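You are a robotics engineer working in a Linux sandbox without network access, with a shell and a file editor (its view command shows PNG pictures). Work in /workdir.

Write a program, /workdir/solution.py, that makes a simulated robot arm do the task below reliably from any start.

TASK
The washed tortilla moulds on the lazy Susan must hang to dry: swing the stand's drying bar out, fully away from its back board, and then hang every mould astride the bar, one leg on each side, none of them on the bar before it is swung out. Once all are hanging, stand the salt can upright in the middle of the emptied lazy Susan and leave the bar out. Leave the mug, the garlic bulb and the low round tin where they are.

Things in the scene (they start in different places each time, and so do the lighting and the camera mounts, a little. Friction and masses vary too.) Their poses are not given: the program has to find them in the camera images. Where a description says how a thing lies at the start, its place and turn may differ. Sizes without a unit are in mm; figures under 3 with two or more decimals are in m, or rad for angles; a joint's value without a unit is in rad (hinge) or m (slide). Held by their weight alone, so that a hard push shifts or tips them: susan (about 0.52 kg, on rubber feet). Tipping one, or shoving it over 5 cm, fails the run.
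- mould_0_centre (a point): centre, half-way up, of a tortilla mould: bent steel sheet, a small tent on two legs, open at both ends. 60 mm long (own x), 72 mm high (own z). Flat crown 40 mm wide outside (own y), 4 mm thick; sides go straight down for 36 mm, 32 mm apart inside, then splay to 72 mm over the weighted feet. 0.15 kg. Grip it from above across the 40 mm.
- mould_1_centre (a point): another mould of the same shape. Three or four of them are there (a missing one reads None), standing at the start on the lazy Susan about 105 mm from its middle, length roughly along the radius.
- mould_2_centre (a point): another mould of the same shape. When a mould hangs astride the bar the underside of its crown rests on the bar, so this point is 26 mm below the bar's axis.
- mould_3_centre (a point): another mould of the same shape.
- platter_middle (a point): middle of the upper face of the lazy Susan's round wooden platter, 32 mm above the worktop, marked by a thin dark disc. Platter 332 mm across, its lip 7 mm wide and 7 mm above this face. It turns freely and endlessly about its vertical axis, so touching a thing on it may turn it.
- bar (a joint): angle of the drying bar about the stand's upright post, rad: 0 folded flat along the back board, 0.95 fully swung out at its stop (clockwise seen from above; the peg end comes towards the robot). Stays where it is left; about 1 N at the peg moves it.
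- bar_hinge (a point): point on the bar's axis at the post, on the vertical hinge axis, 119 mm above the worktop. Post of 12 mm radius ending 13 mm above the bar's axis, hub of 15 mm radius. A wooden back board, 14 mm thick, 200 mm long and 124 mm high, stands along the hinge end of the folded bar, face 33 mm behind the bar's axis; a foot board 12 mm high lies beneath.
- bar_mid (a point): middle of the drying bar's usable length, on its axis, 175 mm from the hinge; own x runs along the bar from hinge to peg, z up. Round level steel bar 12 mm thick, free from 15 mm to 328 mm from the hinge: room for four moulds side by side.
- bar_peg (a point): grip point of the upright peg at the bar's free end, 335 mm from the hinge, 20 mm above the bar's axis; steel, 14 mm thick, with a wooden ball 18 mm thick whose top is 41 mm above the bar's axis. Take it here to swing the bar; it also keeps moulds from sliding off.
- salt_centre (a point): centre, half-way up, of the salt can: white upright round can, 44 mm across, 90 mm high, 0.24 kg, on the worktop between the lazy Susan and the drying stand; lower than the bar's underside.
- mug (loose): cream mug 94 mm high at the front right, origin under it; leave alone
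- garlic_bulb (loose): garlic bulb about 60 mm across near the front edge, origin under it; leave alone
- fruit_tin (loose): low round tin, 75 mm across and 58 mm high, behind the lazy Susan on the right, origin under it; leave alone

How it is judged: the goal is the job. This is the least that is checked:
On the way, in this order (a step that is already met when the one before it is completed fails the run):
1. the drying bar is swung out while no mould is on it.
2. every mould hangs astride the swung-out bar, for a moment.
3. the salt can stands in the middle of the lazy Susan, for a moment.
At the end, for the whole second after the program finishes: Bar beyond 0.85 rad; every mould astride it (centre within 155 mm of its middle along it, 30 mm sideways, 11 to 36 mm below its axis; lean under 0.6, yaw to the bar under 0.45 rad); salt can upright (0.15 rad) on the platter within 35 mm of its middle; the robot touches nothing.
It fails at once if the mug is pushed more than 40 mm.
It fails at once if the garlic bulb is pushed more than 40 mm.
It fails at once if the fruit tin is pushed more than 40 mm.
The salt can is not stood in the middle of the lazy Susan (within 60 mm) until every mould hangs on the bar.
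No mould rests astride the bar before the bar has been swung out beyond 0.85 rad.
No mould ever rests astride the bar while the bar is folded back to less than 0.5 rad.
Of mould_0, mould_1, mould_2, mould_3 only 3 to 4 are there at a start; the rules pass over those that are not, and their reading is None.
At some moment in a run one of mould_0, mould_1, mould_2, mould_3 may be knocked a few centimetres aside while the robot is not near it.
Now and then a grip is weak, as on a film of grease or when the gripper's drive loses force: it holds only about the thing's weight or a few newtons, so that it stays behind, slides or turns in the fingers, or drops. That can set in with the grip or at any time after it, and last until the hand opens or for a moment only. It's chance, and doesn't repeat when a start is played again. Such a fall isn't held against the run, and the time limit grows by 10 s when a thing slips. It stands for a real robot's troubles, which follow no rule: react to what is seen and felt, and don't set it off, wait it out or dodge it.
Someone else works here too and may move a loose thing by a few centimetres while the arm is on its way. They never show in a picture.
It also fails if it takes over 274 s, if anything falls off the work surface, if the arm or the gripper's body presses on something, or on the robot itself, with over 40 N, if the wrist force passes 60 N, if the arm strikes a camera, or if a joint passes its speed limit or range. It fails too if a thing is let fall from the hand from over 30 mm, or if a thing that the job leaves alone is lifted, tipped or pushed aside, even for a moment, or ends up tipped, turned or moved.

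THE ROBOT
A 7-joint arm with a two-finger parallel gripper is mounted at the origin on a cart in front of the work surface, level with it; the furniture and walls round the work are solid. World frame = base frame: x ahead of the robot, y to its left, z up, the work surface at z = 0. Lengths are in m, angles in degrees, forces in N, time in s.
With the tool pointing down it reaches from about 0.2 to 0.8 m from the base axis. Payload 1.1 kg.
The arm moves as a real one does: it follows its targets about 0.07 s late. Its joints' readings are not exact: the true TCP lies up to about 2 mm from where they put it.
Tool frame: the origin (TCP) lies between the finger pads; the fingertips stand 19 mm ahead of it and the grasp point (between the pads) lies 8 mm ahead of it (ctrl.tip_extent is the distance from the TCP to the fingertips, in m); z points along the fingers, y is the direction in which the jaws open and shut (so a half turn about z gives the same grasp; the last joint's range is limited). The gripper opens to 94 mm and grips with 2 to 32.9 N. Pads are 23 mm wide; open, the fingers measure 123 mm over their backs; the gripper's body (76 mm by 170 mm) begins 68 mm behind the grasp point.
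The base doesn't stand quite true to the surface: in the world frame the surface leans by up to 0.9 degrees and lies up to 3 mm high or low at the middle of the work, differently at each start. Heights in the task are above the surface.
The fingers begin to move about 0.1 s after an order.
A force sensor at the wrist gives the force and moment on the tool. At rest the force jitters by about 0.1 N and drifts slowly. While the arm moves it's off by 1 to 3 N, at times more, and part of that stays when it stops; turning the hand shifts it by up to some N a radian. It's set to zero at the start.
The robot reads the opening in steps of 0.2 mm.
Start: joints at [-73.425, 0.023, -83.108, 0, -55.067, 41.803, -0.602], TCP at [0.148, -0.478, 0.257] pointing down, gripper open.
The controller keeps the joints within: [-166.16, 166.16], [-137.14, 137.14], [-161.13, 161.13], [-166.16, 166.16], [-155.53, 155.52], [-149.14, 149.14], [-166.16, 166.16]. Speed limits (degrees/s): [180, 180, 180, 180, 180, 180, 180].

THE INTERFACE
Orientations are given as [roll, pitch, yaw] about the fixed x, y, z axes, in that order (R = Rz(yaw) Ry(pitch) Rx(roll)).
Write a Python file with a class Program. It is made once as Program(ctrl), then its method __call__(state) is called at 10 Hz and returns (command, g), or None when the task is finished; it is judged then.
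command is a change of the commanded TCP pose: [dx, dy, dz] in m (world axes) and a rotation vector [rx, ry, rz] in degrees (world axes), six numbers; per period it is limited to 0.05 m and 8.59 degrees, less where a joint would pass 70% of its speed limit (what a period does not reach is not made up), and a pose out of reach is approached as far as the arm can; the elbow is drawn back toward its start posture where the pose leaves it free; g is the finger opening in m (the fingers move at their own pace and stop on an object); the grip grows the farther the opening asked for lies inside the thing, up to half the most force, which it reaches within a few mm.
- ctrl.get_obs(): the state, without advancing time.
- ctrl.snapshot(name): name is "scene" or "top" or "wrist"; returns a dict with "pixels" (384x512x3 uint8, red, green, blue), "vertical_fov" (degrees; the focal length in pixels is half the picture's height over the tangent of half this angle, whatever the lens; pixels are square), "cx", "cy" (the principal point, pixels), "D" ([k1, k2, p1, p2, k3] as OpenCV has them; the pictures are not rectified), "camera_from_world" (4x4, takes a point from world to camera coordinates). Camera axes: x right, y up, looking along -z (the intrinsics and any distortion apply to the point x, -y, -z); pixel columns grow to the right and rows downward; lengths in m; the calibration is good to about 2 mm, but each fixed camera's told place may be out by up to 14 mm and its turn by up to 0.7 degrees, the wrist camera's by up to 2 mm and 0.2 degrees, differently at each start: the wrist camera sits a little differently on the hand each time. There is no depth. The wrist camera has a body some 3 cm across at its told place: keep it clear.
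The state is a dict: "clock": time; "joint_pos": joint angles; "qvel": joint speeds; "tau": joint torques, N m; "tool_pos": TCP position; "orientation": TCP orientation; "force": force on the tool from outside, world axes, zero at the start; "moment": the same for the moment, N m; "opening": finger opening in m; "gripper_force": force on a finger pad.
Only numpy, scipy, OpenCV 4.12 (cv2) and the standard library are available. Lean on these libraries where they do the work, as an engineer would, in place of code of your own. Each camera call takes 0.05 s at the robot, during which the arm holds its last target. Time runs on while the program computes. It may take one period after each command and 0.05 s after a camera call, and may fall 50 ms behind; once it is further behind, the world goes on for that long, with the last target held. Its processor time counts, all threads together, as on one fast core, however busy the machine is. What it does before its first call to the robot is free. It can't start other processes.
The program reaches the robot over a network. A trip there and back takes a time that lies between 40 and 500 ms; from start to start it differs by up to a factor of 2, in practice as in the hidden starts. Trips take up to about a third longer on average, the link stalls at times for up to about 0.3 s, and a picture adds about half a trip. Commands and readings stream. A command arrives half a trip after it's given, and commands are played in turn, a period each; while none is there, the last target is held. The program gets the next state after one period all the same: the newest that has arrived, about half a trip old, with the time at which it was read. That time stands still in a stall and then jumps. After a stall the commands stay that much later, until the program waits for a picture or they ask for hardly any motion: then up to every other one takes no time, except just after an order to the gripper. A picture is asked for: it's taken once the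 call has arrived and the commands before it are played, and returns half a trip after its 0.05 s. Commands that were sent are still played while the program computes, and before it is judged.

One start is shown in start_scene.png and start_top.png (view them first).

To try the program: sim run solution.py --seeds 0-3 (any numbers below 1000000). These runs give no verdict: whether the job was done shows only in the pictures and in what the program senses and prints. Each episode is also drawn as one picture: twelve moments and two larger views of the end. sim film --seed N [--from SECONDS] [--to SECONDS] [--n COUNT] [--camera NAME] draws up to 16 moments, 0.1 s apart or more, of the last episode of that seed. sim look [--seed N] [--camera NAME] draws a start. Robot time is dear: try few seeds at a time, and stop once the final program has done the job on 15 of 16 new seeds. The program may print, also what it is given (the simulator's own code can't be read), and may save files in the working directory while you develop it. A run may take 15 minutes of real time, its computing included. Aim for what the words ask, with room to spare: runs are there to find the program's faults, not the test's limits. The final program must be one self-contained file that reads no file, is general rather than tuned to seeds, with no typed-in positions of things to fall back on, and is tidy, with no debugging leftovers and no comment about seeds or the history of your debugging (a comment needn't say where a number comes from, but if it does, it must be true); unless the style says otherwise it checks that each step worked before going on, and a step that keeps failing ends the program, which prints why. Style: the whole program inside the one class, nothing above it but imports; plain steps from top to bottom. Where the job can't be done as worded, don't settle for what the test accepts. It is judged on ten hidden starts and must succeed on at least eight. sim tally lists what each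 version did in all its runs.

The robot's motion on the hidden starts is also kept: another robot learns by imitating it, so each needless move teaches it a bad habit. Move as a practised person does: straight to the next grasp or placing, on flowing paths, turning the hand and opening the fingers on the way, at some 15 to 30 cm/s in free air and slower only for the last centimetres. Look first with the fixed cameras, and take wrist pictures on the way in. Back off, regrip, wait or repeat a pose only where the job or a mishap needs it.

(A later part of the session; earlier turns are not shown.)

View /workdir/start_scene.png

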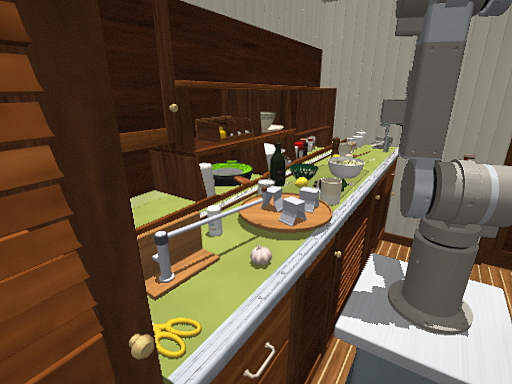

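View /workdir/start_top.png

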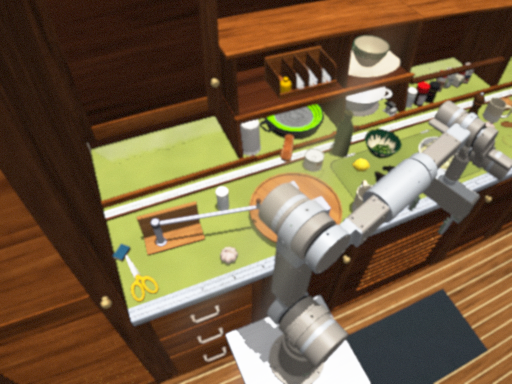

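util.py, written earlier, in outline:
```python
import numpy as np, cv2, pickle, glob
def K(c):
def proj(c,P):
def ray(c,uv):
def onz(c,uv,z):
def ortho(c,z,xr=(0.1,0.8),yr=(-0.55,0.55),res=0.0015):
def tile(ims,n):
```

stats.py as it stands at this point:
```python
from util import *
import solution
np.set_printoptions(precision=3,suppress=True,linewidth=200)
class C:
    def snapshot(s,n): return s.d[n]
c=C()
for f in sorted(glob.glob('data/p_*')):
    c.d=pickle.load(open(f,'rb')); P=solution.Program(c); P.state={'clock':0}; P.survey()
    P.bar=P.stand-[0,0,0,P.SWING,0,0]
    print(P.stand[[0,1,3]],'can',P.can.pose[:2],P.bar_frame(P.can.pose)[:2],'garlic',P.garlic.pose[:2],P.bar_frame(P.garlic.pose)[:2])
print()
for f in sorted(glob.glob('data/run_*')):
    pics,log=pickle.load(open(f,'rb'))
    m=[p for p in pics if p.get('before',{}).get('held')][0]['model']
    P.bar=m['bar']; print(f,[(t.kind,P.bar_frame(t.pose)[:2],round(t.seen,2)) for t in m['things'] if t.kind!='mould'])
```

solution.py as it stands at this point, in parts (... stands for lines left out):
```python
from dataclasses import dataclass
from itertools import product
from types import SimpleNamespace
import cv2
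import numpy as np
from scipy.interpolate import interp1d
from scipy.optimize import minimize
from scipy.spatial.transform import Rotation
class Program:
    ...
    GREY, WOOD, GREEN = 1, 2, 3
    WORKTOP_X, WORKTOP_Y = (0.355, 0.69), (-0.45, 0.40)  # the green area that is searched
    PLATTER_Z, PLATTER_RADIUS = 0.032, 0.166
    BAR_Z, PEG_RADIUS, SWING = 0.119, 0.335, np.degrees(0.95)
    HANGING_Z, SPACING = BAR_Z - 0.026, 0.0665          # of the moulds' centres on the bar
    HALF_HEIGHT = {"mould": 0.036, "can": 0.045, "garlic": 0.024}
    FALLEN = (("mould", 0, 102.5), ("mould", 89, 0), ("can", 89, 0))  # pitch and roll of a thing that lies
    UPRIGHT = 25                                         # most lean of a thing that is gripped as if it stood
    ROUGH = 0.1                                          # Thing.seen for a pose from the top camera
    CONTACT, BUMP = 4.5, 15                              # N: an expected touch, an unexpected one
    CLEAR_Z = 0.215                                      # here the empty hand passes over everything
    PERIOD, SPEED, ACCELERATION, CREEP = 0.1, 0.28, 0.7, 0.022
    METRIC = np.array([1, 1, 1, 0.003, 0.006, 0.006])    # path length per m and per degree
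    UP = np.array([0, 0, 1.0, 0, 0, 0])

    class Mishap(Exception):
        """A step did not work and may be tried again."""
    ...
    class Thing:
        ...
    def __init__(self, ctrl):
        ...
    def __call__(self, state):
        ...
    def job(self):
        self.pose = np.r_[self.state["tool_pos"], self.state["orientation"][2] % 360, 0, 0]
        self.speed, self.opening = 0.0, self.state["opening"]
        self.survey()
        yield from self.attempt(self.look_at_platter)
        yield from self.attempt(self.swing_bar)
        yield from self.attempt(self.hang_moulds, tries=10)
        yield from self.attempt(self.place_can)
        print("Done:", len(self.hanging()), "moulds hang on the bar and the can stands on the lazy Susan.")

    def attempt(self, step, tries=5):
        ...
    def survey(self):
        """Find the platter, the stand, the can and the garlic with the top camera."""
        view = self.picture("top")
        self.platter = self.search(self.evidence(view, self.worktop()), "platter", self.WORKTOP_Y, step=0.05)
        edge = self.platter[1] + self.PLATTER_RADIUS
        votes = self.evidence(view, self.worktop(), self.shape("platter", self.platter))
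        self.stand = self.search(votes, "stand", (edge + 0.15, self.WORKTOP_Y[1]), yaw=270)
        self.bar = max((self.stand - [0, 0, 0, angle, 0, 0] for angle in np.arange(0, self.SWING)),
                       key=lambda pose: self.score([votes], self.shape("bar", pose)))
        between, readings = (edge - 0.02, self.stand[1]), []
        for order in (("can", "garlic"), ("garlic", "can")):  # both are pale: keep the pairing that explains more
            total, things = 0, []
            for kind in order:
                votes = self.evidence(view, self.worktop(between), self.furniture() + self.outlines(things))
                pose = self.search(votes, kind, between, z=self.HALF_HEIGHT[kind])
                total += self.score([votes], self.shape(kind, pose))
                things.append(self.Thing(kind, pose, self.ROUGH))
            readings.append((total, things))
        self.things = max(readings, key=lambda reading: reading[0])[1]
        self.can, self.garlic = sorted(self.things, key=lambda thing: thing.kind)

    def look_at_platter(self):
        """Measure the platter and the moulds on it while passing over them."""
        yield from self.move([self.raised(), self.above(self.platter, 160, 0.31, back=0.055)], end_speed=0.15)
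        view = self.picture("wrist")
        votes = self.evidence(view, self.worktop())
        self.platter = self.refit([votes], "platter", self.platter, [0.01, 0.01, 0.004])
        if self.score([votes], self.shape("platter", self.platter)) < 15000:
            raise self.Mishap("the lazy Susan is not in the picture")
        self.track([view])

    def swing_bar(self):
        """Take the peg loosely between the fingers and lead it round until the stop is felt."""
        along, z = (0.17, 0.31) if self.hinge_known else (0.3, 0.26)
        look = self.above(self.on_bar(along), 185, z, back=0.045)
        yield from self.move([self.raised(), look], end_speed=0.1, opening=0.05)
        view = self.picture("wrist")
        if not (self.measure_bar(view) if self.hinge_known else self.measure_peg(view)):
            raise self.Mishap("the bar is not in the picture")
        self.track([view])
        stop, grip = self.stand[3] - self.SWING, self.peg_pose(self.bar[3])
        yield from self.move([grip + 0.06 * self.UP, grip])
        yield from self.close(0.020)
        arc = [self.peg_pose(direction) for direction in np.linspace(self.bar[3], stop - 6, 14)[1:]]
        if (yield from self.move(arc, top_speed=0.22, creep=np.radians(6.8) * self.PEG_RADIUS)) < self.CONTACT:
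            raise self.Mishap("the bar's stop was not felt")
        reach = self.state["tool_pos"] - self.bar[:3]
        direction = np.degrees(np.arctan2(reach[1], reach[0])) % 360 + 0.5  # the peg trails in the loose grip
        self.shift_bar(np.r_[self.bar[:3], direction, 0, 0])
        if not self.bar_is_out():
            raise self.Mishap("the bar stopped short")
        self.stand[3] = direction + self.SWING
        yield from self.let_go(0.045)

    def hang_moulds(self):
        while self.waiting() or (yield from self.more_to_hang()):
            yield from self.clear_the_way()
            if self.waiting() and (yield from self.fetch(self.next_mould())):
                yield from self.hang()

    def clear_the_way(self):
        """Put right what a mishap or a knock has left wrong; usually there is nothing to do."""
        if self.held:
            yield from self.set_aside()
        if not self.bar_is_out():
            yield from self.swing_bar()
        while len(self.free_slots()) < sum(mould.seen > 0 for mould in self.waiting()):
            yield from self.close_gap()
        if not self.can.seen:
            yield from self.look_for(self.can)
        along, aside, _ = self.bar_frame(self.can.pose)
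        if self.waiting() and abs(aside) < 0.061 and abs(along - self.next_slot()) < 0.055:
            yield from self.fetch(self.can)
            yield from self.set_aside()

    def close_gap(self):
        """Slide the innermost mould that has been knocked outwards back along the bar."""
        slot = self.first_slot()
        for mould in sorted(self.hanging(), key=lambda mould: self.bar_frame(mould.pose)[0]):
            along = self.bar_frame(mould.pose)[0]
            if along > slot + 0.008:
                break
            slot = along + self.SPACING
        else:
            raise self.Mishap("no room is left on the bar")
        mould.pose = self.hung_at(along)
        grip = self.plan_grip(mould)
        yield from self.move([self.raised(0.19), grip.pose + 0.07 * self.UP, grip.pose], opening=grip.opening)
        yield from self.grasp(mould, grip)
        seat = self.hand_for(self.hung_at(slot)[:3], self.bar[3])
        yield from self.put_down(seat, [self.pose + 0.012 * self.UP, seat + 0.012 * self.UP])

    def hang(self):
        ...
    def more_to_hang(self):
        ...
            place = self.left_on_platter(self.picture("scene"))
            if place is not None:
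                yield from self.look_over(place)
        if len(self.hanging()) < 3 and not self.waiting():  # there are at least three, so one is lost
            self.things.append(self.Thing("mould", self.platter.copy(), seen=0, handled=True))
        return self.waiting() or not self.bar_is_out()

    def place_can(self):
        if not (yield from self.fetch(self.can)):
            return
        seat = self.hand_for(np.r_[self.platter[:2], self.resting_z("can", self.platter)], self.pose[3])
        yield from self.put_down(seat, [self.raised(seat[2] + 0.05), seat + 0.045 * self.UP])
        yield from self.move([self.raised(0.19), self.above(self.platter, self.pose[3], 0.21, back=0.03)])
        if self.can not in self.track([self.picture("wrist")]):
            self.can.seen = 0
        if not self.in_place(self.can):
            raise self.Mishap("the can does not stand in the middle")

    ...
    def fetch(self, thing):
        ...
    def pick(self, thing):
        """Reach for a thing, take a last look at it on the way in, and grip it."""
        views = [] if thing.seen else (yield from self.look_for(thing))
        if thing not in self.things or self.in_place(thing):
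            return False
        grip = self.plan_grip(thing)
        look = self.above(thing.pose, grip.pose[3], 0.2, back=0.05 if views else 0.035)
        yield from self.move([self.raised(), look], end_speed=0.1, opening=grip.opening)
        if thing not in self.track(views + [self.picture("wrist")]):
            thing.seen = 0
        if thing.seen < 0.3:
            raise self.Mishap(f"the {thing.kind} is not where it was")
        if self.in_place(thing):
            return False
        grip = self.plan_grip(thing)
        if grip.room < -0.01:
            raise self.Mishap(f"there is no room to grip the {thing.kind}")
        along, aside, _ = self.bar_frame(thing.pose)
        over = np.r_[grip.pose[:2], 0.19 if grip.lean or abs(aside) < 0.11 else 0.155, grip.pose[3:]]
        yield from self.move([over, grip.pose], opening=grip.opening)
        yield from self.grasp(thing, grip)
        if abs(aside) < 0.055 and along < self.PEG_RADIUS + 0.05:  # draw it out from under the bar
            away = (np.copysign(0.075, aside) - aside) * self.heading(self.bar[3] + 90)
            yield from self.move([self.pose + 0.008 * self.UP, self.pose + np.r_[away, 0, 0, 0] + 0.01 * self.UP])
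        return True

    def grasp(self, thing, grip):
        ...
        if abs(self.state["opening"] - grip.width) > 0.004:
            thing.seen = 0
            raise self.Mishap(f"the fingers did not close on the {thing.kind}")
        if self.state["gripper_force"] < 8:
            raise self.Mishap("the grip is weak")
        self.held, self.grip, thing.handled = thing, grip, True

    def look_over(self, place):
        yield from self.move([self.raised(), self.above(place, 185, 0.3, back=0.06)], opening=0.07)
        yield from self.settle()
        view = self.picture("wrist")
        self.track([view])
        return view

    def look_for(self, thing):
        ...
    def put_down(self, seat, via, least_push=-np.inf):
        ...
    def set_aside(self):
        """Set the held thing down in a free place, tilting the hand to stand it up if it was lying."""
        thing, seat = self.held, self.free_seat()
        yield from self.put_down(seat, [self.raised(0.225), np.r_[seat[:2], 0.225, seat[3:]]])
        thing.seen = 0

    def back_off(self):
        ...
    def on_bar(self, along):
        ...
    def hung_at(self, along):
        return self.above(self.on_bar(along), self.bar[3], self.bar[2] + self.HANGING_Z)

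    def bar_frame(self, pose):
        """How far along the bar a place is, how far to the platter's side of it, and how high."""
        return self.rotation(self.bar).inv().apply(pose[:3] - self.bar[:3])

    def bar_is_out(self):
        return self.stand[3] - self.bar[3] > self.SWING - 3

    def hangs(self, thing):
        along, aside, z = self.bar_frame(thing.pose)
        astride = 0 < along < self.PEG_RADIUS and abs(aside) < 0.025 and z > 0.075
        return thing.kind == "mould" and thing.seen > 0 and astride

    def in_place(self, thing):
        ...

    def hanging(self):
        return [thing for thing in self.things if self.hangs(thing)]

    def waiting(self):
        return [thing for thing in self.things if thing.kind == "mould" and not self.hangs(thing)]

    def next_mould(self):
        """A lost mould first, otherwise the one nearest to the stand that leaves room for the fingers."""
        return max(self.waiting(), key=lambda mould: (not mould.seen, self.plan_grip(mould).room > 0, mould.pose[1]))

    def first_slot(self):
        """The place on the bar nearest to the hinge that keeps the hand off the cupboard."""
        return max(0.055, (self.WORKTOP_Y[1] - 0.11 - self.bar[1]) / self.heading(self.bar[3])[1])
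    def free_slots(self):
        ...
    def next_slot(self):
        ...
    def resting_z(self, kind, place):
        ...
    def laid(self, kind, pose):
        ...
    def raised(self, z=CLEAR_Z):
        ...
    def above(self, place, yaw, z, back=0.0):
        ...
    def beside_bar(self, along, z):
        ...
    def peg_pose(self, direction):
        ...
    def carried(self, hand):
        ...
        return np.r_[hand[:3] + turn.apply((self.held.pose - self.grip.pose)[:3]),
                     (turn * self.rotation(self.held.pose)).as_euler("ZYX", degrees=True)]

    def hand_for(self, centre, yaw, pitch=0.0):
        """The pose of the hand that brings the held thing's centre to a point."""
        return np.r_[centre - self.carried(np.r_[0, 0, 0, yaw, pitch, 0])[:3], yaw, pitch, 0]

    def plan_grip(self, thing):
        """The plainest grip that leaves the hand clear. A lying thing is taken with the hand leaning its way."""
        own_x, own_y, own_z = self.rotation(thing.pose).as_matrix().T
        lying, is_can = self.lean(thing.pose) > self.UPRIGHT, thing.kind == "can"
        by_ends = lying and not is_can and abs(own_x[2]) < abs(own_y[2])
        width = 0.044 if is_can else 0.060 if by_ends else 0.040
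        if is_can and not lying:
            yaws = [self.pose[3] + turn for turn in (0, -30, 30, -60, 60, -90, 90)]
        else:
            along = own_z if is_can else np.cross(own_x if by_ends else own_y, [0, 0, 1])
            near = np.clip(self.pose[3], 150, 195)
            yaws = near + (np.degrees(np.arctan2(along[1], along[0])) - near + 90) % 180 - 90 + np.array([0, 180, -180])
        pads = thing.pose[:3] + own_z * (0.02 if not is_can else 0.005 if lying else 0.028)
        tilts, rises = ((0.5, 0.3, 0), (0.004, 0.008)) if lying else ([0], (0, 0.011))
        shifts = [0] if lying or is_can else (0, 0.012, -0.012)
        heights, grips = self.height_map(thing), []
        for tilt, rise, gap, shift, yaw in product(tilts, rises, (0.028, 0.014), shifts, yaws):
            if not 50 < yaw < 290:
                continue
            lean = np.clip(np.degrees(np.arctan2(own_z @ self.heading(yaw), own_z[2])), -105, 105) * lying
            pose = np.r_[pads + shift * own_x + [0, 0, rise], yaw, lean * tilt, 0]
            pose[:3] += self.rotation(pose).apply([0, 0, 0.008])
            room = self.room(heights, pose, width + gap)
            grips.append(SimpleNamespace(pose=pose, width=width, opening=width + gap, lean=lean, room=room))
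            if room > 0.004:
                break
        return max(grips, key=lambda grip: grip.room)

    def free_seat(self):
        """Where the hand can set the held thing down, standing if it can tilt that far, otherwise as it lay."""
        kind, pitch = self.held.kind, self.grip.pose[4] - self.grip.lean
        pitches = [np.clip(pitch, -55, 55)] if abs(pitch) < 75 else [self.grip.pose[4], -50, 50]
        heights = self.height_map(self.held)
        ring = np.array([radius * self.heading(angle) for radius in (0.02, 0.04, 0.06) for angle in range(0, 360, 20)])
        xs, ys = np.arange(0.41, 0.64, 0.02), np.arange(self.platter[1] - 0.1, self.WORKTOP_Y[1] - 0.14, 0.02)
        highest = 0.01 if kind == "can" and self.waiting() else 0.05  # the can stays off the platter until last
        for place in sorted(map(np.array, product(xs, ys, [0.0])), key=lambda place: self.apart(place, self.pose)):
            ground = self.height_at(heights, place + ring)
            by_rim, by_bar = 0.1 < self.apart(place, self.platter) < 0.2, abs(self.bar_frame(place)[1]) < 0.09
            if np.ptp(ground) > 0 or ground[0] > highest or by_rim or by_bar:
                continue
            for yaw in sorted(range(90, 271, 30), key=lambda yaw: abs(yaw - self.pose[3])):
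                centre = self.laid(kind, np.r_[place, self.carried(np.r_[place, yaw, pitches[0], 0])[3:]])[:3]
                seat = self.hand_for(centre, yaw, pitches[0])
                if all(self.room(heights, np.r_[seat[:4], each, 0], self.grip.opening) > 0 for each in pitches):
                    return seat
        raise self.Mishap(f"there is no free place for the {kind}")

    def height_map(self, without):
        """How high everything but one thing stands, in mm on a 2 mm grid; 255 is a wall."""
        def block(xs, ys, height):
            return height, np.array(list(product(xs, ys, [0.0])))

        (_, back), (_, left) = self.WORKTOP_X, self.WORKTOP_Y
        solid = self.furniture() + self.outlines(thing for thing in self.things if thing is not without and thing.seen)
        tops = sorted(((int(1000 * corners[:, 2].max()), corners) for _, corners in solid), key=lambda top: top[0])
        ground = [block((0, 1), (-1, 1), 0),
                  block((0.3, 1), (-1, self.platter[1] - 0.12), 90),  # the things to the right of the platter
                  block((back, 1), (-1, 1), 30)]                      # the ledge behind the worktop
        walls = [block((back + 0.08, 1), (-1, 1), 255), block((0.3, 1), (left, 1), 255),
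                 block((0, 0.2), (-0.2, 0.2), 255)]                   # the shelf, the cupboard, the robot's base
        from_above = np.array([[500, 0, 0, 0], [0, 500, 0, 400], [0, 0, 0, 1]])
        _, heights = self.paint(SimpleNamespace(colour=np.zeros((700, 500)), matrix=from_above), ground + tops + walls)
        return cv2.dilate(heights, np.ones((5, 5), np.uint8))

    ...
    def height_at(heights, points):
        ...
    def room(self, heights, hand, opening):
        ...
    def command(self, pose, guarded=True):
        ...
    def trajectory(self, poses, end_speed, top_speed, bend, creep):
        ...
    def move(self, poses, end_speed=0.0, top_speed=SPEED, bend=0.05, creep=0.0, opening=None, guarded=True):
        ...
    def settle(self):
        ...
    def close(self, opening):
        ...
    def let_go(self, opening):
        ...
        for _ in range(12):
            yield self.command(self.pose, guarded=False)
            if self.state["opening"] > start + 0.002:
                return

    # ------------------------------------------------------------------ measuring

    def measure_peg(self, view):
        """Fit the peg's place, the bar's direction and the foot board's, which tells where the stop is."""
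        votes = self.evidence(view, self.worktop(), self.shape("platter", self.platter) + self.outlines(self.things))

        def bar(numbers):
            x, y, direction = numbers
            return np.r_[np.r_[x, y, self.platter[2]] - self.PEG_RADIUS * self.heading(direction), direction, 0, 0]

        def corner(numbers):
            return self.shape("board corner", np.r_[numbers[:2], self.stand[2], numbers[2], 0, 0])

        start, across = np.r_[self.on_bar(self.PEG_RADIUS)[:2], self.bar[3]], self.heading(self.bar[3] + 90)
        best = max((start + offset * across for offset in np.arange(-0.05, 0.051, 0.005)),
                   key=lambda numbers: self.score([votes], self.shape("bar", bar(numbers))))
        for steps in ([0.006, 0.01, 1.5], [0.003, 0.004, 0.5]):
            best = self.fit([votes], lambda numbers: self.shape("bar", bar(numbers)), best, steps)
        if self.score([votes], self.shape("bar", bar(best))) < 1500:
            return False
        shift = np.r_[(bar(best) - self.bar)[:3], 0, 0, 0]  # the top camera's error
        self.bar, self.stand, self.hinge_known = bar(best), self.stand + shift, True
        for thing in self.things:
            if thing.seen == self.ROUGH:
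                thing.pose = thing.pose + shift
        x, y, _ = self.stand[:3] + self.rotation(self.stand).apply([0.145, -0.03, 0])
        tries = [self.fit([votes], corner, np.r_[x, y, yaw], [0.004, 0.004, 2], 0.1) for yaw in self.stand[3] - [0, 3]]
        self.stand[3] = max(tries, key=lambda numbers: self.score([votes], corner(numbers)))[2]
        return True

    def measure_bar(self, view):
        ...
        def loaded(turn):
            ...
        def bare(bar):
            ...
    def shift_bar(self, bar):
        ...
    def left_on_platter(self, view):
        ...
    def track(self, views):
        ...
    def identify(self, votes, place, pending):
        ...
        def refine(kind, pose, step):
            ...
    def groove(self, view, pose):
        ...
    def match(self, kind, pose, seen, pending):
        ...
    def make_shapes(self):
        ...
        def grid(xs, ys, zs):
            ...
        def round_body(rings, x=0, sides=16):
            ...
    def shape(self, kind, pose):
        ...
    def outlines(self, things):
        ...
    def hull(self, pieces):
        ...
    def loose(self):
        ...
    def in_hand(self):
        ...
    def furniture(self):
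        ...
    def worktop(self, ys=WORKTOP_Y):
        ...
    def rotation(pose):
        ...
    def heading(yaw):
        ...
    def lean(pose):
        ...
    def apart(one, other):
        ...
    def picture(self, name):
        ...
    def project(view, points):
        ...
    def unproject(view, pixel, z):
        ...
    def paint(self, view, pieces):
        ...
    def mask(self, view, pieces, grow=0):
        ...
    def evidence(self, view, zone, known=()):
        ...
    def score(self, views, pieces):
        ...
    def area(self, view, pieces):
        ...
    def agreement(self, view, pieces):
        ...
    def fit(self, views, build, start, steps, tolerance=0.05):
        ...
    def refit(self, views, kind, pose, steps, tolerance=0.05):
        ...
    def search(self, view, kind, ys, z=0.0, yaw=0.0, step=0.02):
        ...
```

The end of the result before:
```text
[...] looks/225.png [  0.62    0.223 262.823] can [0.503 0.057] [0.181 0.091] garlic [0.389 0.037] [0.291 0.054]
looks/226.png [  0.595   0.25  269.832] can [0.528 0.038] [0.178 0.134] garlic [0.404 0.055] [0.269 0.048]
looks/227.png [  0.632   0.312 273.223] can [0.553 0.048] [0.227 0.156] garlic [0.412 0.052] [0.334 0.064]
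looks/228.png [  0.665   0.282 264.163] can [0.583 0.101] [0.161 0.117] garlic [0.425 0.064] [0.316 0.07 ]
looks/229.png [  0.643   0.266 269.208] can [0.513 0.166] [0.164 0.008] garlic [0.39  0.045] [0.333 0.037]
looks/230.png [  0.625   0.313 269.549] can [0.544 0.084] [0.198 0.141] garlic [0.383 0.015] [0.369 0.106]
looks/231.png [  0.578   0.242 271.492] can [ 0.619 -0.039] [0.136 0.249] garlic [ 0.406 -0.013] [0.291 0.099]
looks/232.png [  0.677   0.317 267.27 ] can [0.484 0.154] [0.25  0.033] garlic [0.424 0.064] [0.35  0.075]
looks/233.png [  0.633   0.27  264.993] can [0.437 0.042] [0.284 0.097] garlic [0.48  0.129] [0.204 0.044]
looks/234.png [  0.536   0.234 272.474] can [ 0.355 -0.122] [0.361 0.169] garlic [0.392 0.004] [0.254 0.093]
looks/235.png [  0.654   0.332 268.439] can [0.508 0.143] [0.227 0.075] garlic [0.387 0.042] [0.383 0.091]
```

```bash
cd /workdir && cat > stats3.py <<'P'
from util import *
import solution, show, sys
class C:
    def snapshot(s,n): return s.d
c=C(); ims=[]
base=pickle.load(open(sorted(glob.glob('data/p_*'))[0],'rb'))['top']
for n in sys.argv[1:]:
    c.d=dict(base,pixels=np.ascontiguousarray(cv2.imread('looks/%s.png'%n)[:,:,::-1])); P=solution.Program(c); P.state={'clock':0}; P.survey()
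    im=cv2.resize(show.draw(dict(c.d,clock=0,model=vars(P)))[140:320,80:380],None,fx=2,fy=2,interpolation=cv2.INTER_CUBIC)
    cv2.putText(im,n,(4,20),0,.7,(0,255,255),2); ims.append(im)
cv2.imwrite('a.png',tile(ims,3))
P
python3 stats3.py 212 216 222 229 233 234 221 224 207
cat > stats4.py <<'P'
from util import *
np.set_printoptions(precision=1,suppress=True,linewidth=200)
for f in sorted(glob.glob('data/run_*')):
    pics,log=pickle.load(open(f,'rb'))
    a,b,c=[p['model'] for p in pics[:3]]
    m=[p for p in pics if p.get('before',{}).get('held')][0]['model']
    g=lambda m,k:[t for t in m['things'] if t.kind==k][0]
    print(f,'platter',1e3*(b['platter']-a['platter'])[:3],'hinge',1e3*(m['bar']-a['bar'])[:2],'can',1e3*(g(m,'can').pose-g(a,'can').pose)[:2],round(g(m,'can').seen,2),'garlic',1e3*(g(m,'garlic').pose-g(a,'garlic').pose)[:2],round(g(m,'garlic').seen,2),'yaw',round(m['stand'][3]-a['stand'][3],1), a['platter'][:2]*1e3)
P
python3 stats4.py
```

View /workdir/a.png

```text
data/run_1.pkl platter [ 12.2 -15.    0.3] hinge [ 11.5 -13.7] can [ 11.2 -12.9] 0.63 garlic [ 11.3 -12.6] 0.19 yaw 0.1 [ 487.3 -184.6]
data/run_2.pkl platter [-9.3 -1.6 -4. ] hinge [-25.7  -2.2] can [-25.2  -2.4] 0.1 garlic [-25.2  -2.4] 0.1 yaw 0.5 [ 473.9 -293.3]
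data/run_3.pkl platter [-0.6 10.9 -3.7] hinge [-3.1  7.8] can [-21.9  29.3] 0.44 garlic [-4.5  9.7] 0.66 yaw -2.7 [ 455.7 -209.6]
data/run_4.pkl platter [21.  -1.2  0.9] hinge [19.3  4.3] can [21.8  1.4] 0.36 garlic [17.4  0.8] 0.93 yaw -0.6 [ 484.3 -208.5]
data/run_5.pkl platter [ 7.4  4.  -3.1] hinge [7.2 9.6] can [5.2 4.5] 0.52 garlic [7.2 6.4] 0.1 yaw -1.9 [ 509.6 -183. ]
data/run_6.pkl platter [-6.5  2.5  2.3] hinge [-4.2 -2.5] can [-3.6  1. ] 0.76 garlic [-7.3  0.6] 0.33 yaw -2.2 [ 487.7 -281.6]
data/run_7.pkl platter [-6.7  0.7 -0.4] hinge [-16.5  -3.6] can [-12.9  -1.8] 1.01 garlic [-17.4  -5.4] 0.1 yaw 0.8 [ 497.  -206.8]
data/run_8.pkl platter [-1.2 12.4  0.2] hinge [-3.9 10.1] can [ 5.5 23.1] 0.97 garlic [-2.1 11. ] 0.1 yaw -1.3 [ 471.1 -214.4]
```

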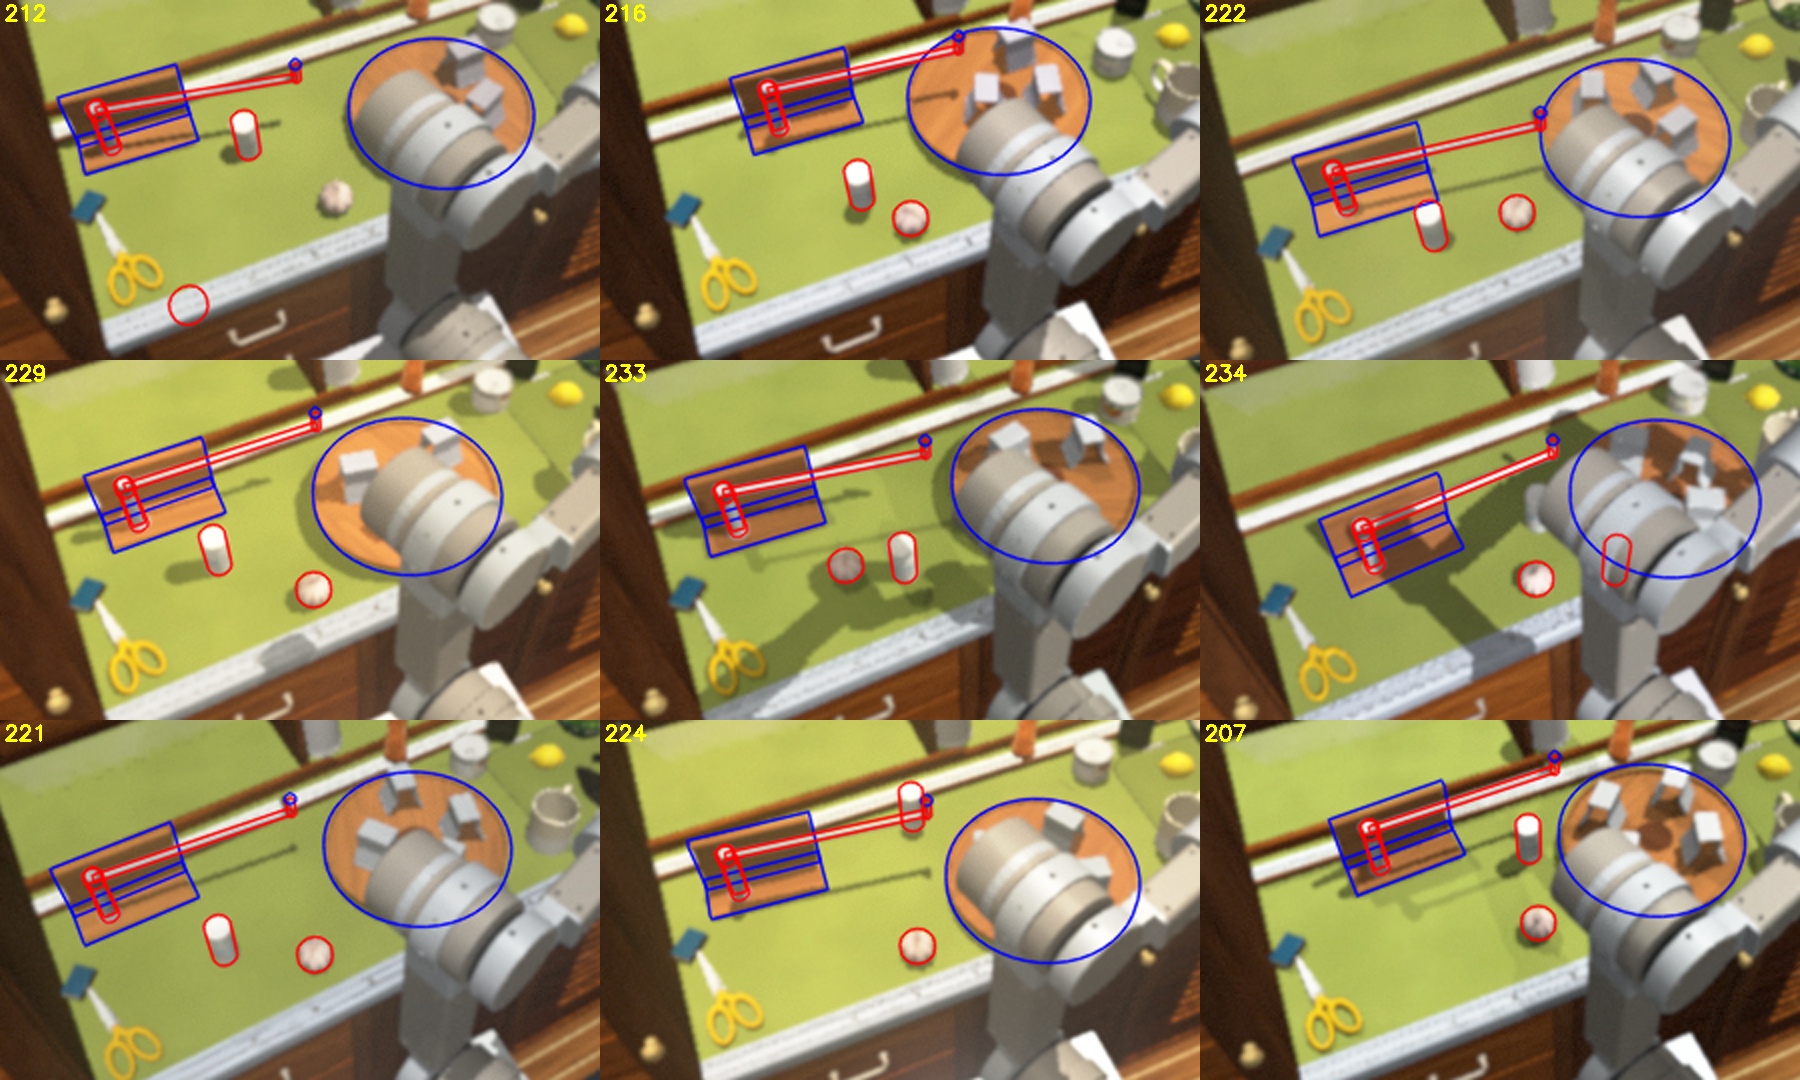

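```bash
cd /workdir && cat > g1.py <<'P'
from util import *
import solution, show
from types import SimpleNamespace as S
P=solution.Program(None); ims=[]
for f in sorted(glob.glob('data/run_*')):
    pics,log=pickle.load(open(f,'rb'))
    for p in pics:
        if p['name']!='wrist' or 'model' not in p: continue
        g=[t for t in p['model']['things'] if t.kind=='garlic'][0]
        if g.seen<.5: continue
        M=K(p)@np.diag([1,-1,-1])@p['camera_from_world'][:3]; v=S(matrix=M)
        u=P.project(v,g.pose[None,:3])[0].astype(int)
        if not(45<u[0]<467 and 45<u[1]<(220 if u[0]<230 else 150)): continue
        im=cv2.undistort(p['pixels'],K(p),p['D'])[:,:,::-1]
        im=cv2.resize(im[u[1]-45:u[1]+45,u[0]-45:u[0]+45],None,fx=3,fy=3,interpolation=cv2.INTER_CUBIC)
        for z,c in ((.04,(255,0,0)),(.05,(0,255,0)),(.06,(0,0,255))):
            w=(P.project(v,np.r_[g.pose[:2],z][None])[0]-u+45.5)*3; cv2.circle(im,tuple(w.astype(int)),2,c,-1)
        cv2.putText(im,'%s %.1f'%(f[-5],p['clock']),(2,14),0,.5,(0,255,255),1); ims.append(im)
for f in sorted(glob.glob('data/p_*'))[:7]:
    p=pickle.load(open(f,'rb')); 
    class C:
        def snapshot(s,n): return p[n]
    Q=solution.Program(C()); Q.survey(); sc=p['scene']
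    M=K(sc)@np.diag([1,-1,-1])@sc['camera_from_world'][:3]; v=S(matrix=M)
    uu=Q.project(v,np.array([np.r_[Q.garlic.pose[:2],z] for z in (0,.06)])); u=uu.mean(0).astype(int)
    im=cv2.undistort(sc['pixels'],K(sc),sc['D'])[:,:,::-1]
    im=cv2.resize(im[u[1]-22:u[1]+23,u[0]-22:u[0]+23],None,fx=6,fy=6,interpolation=cv2.INTER_CUBIC)
    for col,pp in Q.shape('garlic',Q.garlic.pose): cv2.polylines(im,[cv2.convexHull(((Q.project(v,pp)-u+22.5)*6).astype(np.int32))],True,(0,0,255),1)
    ims.append(im)
print(len(ims), np.linalg.inv(sc['camera_from_world'])[:3,3]); cv2.imwrite('a.png',tile(ims[-28:],7))
P
python3 g1.py
```

View /workdir/a.png

```text
20 [0.08277855 0.59769082 0.46047689]
```

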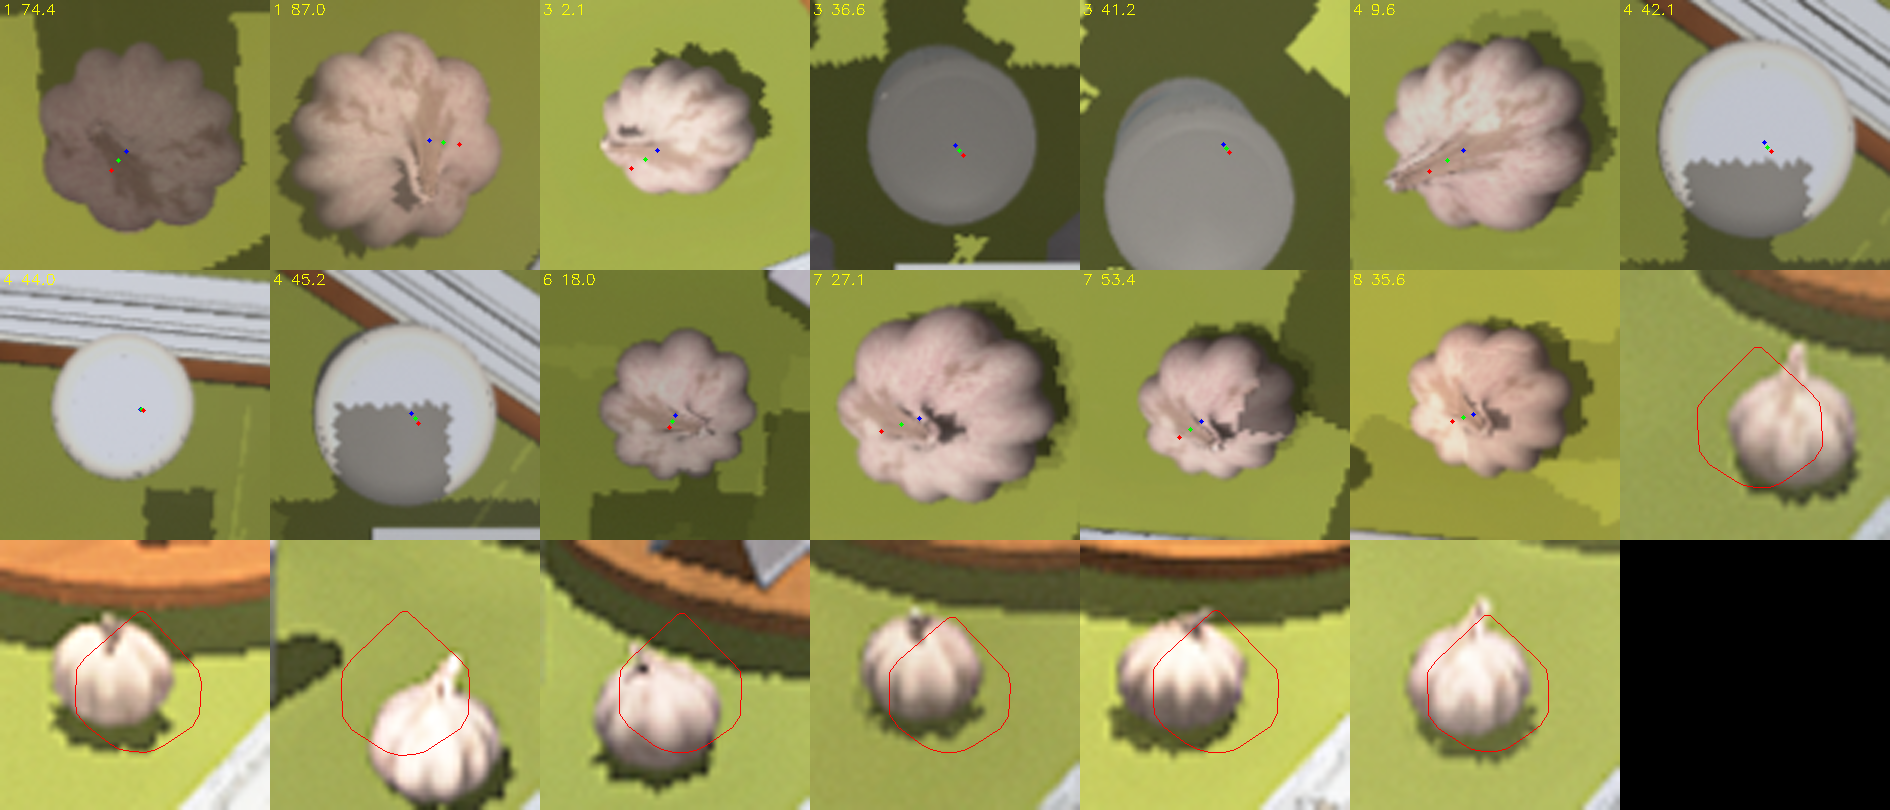

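```bash
cd /workdir && cp solution.py v17.py && python3 - <<'P'
s=open('solution.py').read()
def rep(a,b):
    global s
    assert s.count(a)==1,a
    s=s.replace(a,b)
rep('''        yield from self.attempt(self.swing_bar)
''','''        yield from self.attempt(self.park_can)
        yield from self.attempt(self.swing_bar)
''')
rep('''                total += self.score([votes], self.shape(kind, pose))
                things.append(self.Thing(kind, pose, self.ROUGH))
''','''                score = self.score([votes], self.shape(kind, pose))
                total += score
                hidden = kind == "can" and score < 0.15 * self.area(view, self.shape(kind, pose))  # by the arm
                things.append(self.Thing(kind, pose, 0 if hidden else self.ROUGH))
''')
rep('''        self.platter = self.refit([votes], "platter", self.platter, [0.01, 0.01, 0.004])
        if self.score([votes], self.shape("platter", self.platter)) < 15000:
            raise self.Mishap("the lazy Susan is not in the picture")
        self.track([view])
''','''        platter = self.refit([votes], "platter", self.platter, [0.01, 0.01, 0.004])
        if self.score([votes], self.shape("platter", platter)) < 15000:
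            raise self.Mishap("the lazy Susan is not in the picture")
        self.correct_survey(platter - self.platter)
        self.platter = platter
        self.track([view])

    def park_can(self):
        """Move the can aside if it stands where the moulds are to hang."""
        if not self.can.seen:
            yield from self.look_for(self.can)
        if self.waiting() and abs(self.off_line(self.can.pose)) < 0.064 and (yield from self.fetch(self.can)):
            yield from self.set_aside()
''')
rep('''        yield from self.let_go(0.045)

    def hang_moulds(self):
        while self.waiting() or (yield from self.more_to_hang()):
''','''        yield from self.let_go(0.045)
        if abs(self.off_line(self.can.pose)) < 0.105:  # it may have been moved into the way meanwhile
            yield from self.move([self.raised(0.2), self.beside_bar(0.3, 0.225)], end_speed=0.12)
            self.track([self.picture("wrist")])

    def hang_moulds(self):
        while self.waiting() or self.hemming_can() or (yield from self.more_to_hang()):
''')
rep('''        if not self.can.seen:
            yield from self.look_for(self.can)
        along, aside, _ = self.bar_frame(self.can.pose)
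        if self.waiting() and abs(aside) < 0.061 and abs(along - self.next_slot()) < 0.055:
            yield from self.fetch(self.can)
            yield from self.set_aside()
''','''        while self.hemming_can():
            yield from self.grasp_on_bar(self.hemming_can())
            yield from self.set_aside()
        yield from self.park_can()
''')
rep('''        mould.pose = self.hung_at(along)
        grip = self.plan_grip(mould)
        yield from self.move([self.raised(0.19), grip.pose + 0.07 * self.UP, grip.pose], opening=grip.opening)
        yield from self.grasp(mould, grip)
''','''        yield from self.grasp_on_bar(mould)
''')
rep('''        self.track([view])
        seat = self.hand_for(self.hung_at(self.next_slot())[:3], self.bar[3])
''','''        self.track([view])
        along, aside, _ = self.bar_frame(self.can.pose)
        if abs(aside) < 0.058 and abs(along - self.next_slot()) < 0.085:
            raise self.Mishap("the can is in the way")
        seat = self.hand_for(self.hung_at(self.next_slot())[:3], self.bar[3])
''')
rep('''    def place_can(self):
''','''    def place_can(self):
        if self.waiting() or self.hemming_can():
            yield from self.hang_moulds()
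''')
rep('''        if grip.room < -0.01:
''','''        if grip.room < self.NO_ROOM:
''')
rep('''    CLEAR_Z = 0.215 ''','''    NO_ROOM = -0.01                                      # a grip with less room than this is not tried
    CLEAR_Z = 0.215 ''')
rep('''    def look_over(self, place):
''','''    def grasp_on_bar(self, mould):
        mould.pose = self.hung_at(self.bar_frame(mould.pose)[0])
        grip = self.plan_grip(mould)
        yield from self.move([self.raised(0.19), grip.pose + 0.07 * self.UP, grip.pose], opening=grip.opening)
        yield from self.grasp(mould, grip)

    def look_over(self, place):
''')
rep('''        thing, seat = self.held, self.free_seat()
        yield from self.put_down(seat, [self.raised(0.225), np.r_[seat[:2], 0.225, seat[3:]]])
        thing.seen = 0
''','''        thing, heights = self.held, self.height_map(self.held)
        seat = self.free_seat(heights)
        way = np.vstack([place + self.disc(0.05) for place in np.linspace(self.pose[:3], seat[:3], 12)])
        z = 0.225 if self.grip.lean else min(0.225, self.height_at(heights, way).max() + 0.115)
        yield from self.put_down(seat, [self.raised(z), np.r_[seat[:2], z, seat[3:]]])
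        if self.grip.lean:  # it may have fallen over again
            thing.seen = 0
''')
rep('''    def bar_is_out(self):
''','''    def off_line(self, pose):
        """How far a place is to the platter's side of where the bar runs once it is out."""
        return (pose[:3] - self.bar[:3]) @ self.heading(self.stand[3] - self.SWING + 90)

    def bar_is_out(self):
''')
rep('''        return thing.kind == "mould" and thing.seen > 0 and astride
''','''        return thing.kind == "mould" and thing.seen > 0 and thing is not self.held and astride
''')
rep('''    def next_mould(self):
''','''    def hemming_can(self):
        """The hanging mould that leaves the fingers no room at the can, or None."""
        near = [mould for mould in self.hanging() if self.apart(mould.pose, self.can.pose) < 0.1]
        if near and self.can.seen and not self.held and self.plan_grip(self.can).room < self.NO_ROOM:
            return min(near, key=lambda mould: self.apart(mould.pose, self.can.pose))
        return None

    def next_mould(self):
''')
rep('''    def plan_grip(self, thing):
''','''    def free_yaws(self):
        """Directions for the hand when any will do, the smallest turn first; one has the jaws along the bar."""
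        yaws = np.r_[self.pose[3] + np.arange(-180, 181, 30), self.bar[3] - 90]
        return sorted(yaws[(yaws > 85) & (yaws < 275)], key=lambda yaw: abs(yaw - self.pose[3]))

    def plan_grip(self, thing):
''')
rep('''            yaws = [self.pose[3] + turn for turn in (0, -30, 30, -60, 60, -90, 90)]
''','''            yaws = self.free_yaws()
''')
rep('''        shifts = [0] if lying or is_can else (0, 0.012, -0.012)
''','''        shifts = [0] if lying else (0, 0.005, -0.005) if is_can else (0, 0.012, -0.012)
''')
rep('''pads + shift * own_x + [0, 0, rise]''','''pads + shift * self.heading(yaw) + [0, 0, rise]''')
a=s.index('    def free_seat(self):'); b=s.index('    def height_map(self, without):')
s=s[:a]+'''    def free_seat(self, heights):
        """Where the hand can set the held thing down, standing if it can tilt that far, otherwise as it lay."""
        kind, pitch = self.held.kind, self.grip.pose[4] - self.grip.lean
        pitches = [np.clip(pitch, -55, 55)] if abs(pitch) < 75 else [self.grip.pose[4], -50, 50]
        patch = self.disc(0.04 if kind == "can" and not self.grip.lean else 0.06)
        highest = 0.01 if kind == "can" and self.waiting() else 0.05  # the can stays off the platter until last
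        xs, ys = np.arange(0.41, 0.64, 0.02), np.arange(self.platter[1] - 0.1, self.WORKTOP_Y[1] - 0.14, 0.02)
        places = [place for place in map(np.array, product(xs, ys, [0.0]))
                  if abs(self.off_line(place)) > 0.08 and not 0.1 < self.apart(place, self.platter) < 0.2]
        for place in sorted(places, key=lambda place: (self.off_line(place) < 0.11, self.apart(place, self.pose))):
            ground = self.height_at(heights, place + patch)
            if np.ptp(ground) > 0 or ground[0] > highest:
                continue
            for yaw in self.free_yaws():
                centre = self.laid(kind, np.r_[place, self.carried(np.r_[place, yaw, pitches[0], 0])[3:]])[:3]
                seat = self.hand_for(centre, yaw, pitches[0])
                if all(self.room(heights, np.r_[seat[:4], each, 0], self.grip.opening) > 0 for each in pitches):
                    return seat
        raise self.Mishap(f"there is no free place for the {kind}")

    def disc(self, radius):
        """Points spread over a level disc round the origin."""
        return np.vstack([share * radius * self.heading(angle) for share in (0.3, 0.65, 1) for angle in range(0, 360, 20)])

'''+s[b:]
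rep('''        shift = np.r_[(bar(best) - self.bar)[:3], 0, 0, 0]  # the top camera's error
        self.bar, self.stand, self.hinge_known = bar(best), self.stand + shift, True
        for thing in self.things:
            if thing.seen == self.ROUGH:
                thing.pose = thing.pose + shift
''','''        self.correct_survey(bar(best) - self.bar)
        self.bar, self.hinge_known = bar(best), True
''')
rep('''    def measure_peg(self, view):
''','''    def correct_survey(self, error):
        """Shift all that only the top camera has seen by the error found in one of its readings."""
        shift = np.r_[error[:3], 0, 0, 0]
        self.stand, self.bar = self.stand + shift, self.bar + shift
        for thing in self.things:
            if thing.seen == self.ROUGH:
                thing.pose = thing.pose + shift

    def measure_peg(self, view):
''')
s=s.replace("return np.vstack([share * radius * self.heading(angle) for share in (0.3, 0.65, 1) for angle in range(0, 360, 20)])","return radius * np.array([share * self.heading(yaw) for share in (0.3, 0.65, 1) for yaw in range(0, 360, 20)])")
open('solution.py','w').write(s)
P
awk 'length>120{print FILENAME":"FNR": "length": "$0}' solution.py
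cat > stats5.py <<'P'
from util import *
import solution, time
np.set_printoptions(precision=3,suppress=True,linewidth=200)
class C:
    def snapshot(s,n): return s.d
c=C()
tops=[pickle.load(open(f,'rb'))['top'] for f in sorted(glob.glob('data/p_*'))]
items=[(str(i),t) for i,t in enumerate(tops)]+[(f[6:9],dict(tops[0],pixels=np.ascontiguousarray(cv2.imread(f)[:,:,::-1]))) for f in sorted(glob.glob('looks/*'))]
for n,c.d in items:
    P=solution.Program(c); P.state={'clock':0}; P.survey()
    v=P.picture('top'); votes=P.evidence(v,P.worktop((P.platter[1]+.146,P.stand[1])),P.furniture()); sh=P.shape('can',P.can.pose)
    share=P.score([votes],sh)/P.area(v,sh); off=P.off_line(P.can.pose)
    line='%s share %.2f seen %.1f off %.3f'%(n,share,P.can.seen,off)
    if off<.1:
        P.things.append(P.Thing('mould',P.platter+[0,0,.068,0,0,0],1)); P.pose=np.r_[P.platter[:2],.31,160,0,0]
        t=time.process_time(); g=P.plan_grip(P.can); P.pose=g.pose; P.held=P.can; P.grip=g; seat=P.free_seat(P.height_map(P.can))
        line+=' grip %s room %.3f seat %s off %.3f  %.3f s'%(g.pose[:4],g.room,seat[:4],P.off_line(seat),time.process_time()-t)
    print(line)
# room at the can beside the swung-out bar, bare and with a mould hung next to it
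P.held=None; P.bar=P.stand-[0,0,0,P.SWING,0,0]
for hung in (None,.2,.14,.12):
    P.things=[P.can]+([P.Thing('mould',P.hung_at(hung),1)] if hung else []); row=[]
    for aside in (.015,.02,.025,.03,.04,.05,.06,.07):
        P.pose=np.r_[0,0,.2,P.bar[3],0,0]; P.can.pose=np.r_[P.on_bar(.2)+aside*P.heading(P.bar[3]+90)+[0,0,.045],0,0,0]
        g=P.plan_grip(P.can); row.append('%.3f/%d'%(g.room,g.pose[3]-P.bar[3]))
    print(hung,row)
P
python3 stats5.py
```

```text
0 share 0.04 seen 0.0 off 0.256
1 share 0.89 seen 0.1 off 0.087 grip [  0.453   0.081   0.081 160.   ] room 0.062 seat [  0.47    0.056   0.081 160.   ] off 0.117  0.006 s
2 share 0.93 seen 0.1 off 0.114
3 share 0.89 seen 0.1 off 0.090 grip [  0.509   0.03    0.081 160.   ] room 0.062 seat [  0.53    0.011   0.081 160.   ] off 0.118  0.006 s
4 share 0.19 seen 0.1 off 0.232
5 share 0.73 seen 0.1 off 0.205
6 share 0.73 seen 0.1 off 0.303
7 share 0.44 seen 0.1 off 0.228
8 share 0.92 seen 0.1 off 0.082 grip [  0.532   0.116   0.081 160.   ] room 0.062 seat [  0.55    0.086   0.081 160.   ] off 0.117  0.006 s
9 share 0.76 seen 0.1 off 0.141
10 share 0.87 seen 0.1 off 0.177
11 share 0.94 seen 0.1 off 0.192
102 share 0.90 seen 0.1 off 0.057 grip [  0.507   0.071   0.081 160.   ] room 0.062 seat [  0.55    0.037   0.081 160.   ] off 0.110  0.006 s
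105 share 0.80 seen 0.1 off 0.039 grip [  0.505   0.153   0.081 160.   ] room 0.062 seat [  0.55    0.092   0.081 160.   ] off 0.115  0.006 s
200 share 0.45 seen 0.1 off 0.277
201 share 0.87 seen 0.1 off 0.090 grip [  0.529   0.093   0.081 160.   ] room 0.062 seat [  0.53    0.05    0.081 160.   ] off 0.126  0.006 s
202 share 0.94 seen 0.1 off 0.194
203 share 0.89 seen 0.1 off 0.212
204 share 0.97 seen 0.1 off 0.128
205 share 0.26 seen 0.1 off 0.243
206 share 0.92 seen 0.1 off 0.055 grip [  0.538   0.149   0.081 160.   ] room 0.062 seat [  0.55    0.078   0.081 160.   ] off 0.118  0.006 s
207 share 0.85 seen 0.1 off 0.156
208 share 0.95 seen 0.1 off 0.142
209 share 0.95 seen 0.1 off 0.134
210 share 0.87 seen 0.1 off 0.133
211 share 0.92 seen 0.1 off 0.167
212 share 0.86 seen 0.1 off 0.132
213 share 0.45 seen 0.1 off 0.152
214 share 0.81 seen 0.1 off 0.185
215 share 0.12 seen 0.0 off 0.248
216 share 0.85 seen 0.1 off -0.030 grip [  0.491   0.098   0.081 160.   ] room 0.062 seat [  0.45    0.138   0.081 160.   ] off -0.086  0.007 s
217 share 0.88 seen 0.1 off 0.031 grip [  0.562   0.205   0.081 160.   ] room 0.062 seat [  0.57    0.111   0.081 160.   ] off 0.112  0.006 s
218 share 0.93 seen 0.1 off 0.090 grip [  0.556   0.104   0.081 160.   ] room 0.062 seat [  0.55    0.072   0.081 160.   ] off 0.113  0.007 s
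219 share 0.22 seen 0.1 off 0.261
220 share 0.84 seen 0.1 off 0.063 grip [  0.555   0.151   0.081 160.   ] room 0.062 seat [  0.55    0.087   0.081 160.   ] off 0.112  0.006 s
221 share 0.90 seen 0.1 off 0.025 grip [  0.455   0.177   0.081 160.   ] room 0.062 seat [  0.53    0.117   0.081 160.   ] off 0.118  0.006 s
222 share 0.86 seen 0.1 off 0.039 grip [  0.438   0.165   0.081 160.   ] room 0.062 seat [  0.47    0.099   0.081 160.   ] off 0.113  0.006 s
223 share 0.92 seen 0.1 off 0.117
224 share 0.04 seen 0.0 off 0.305
225 share 0.83 seen 0.1 off 0.091 grip [  0.503   0.057   0.081 160.   ] room 0.062 seat [  0.51    0.03    0.081 160.   ] off 0.117  0.006 s
226 share 0.78 seen 0.1 off 0.134
227 share 0.92 seen 0.1 off 0.156
228 share 0.89 seen 0.1 off 0.117
229 share 0.83 seen 0.1 off 0.008 grip [  0.513   0.166   0.081 160.   ] room 0.062 seat [  0.57    0.081   0.081 160.   ] off 0.111  0.006 s
230 share 0.95 seen 0.1 off 0.141
231 share 0.43 seen 0.1 off 0.249
232 share 0.87 seen 0.1 off 0.033 grip [  0.484   0.154   0.081 160.   ] room 0.062 seat [  0.53    0.089   0.081 160.   ] off 0.112  0.006 s
233 share 0.97 seen 0.1 off 0.097 grip [  0.437   0.042   0.081 160.   ] room 0.062 seat [  0.45    0.029   0.081 160.   ] off 0.114  0.006 s
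234 share 0.00 seen 0.0 off 0.169
235 share 0.86 seen 0.1 off 0.075 grip [  0.508   0.143   0.081 160.   ] room 0.062 seat [  0.51    0.1     0.081 160.   ] off 0.112  0.006 s
None ['0.017/0', '0.017/0', '0.017/-90', '0.017/-90', '0.017/-90', '0.017/-60', '0.017/-60', '0.017/0']
0.2 ['-0.056/30', '-0.056/30', '-0.056/30', '-0.020/-90', '-0.020/-90', '0.012/-90', '0.012/-90', '0.048/-90']
0.14 ['0.012/0', '0.012/0', '-0.051/30', '-0.051/30', '-0.020/-90', '0.012/60', '0.017/60', '0.012/0']
0.12 ['0.017/0', '0.017/0', '0.012/-90', '0.012/-90', '0.012/-90', '0.017/60', '0.012/-60', '0.017/0']
```

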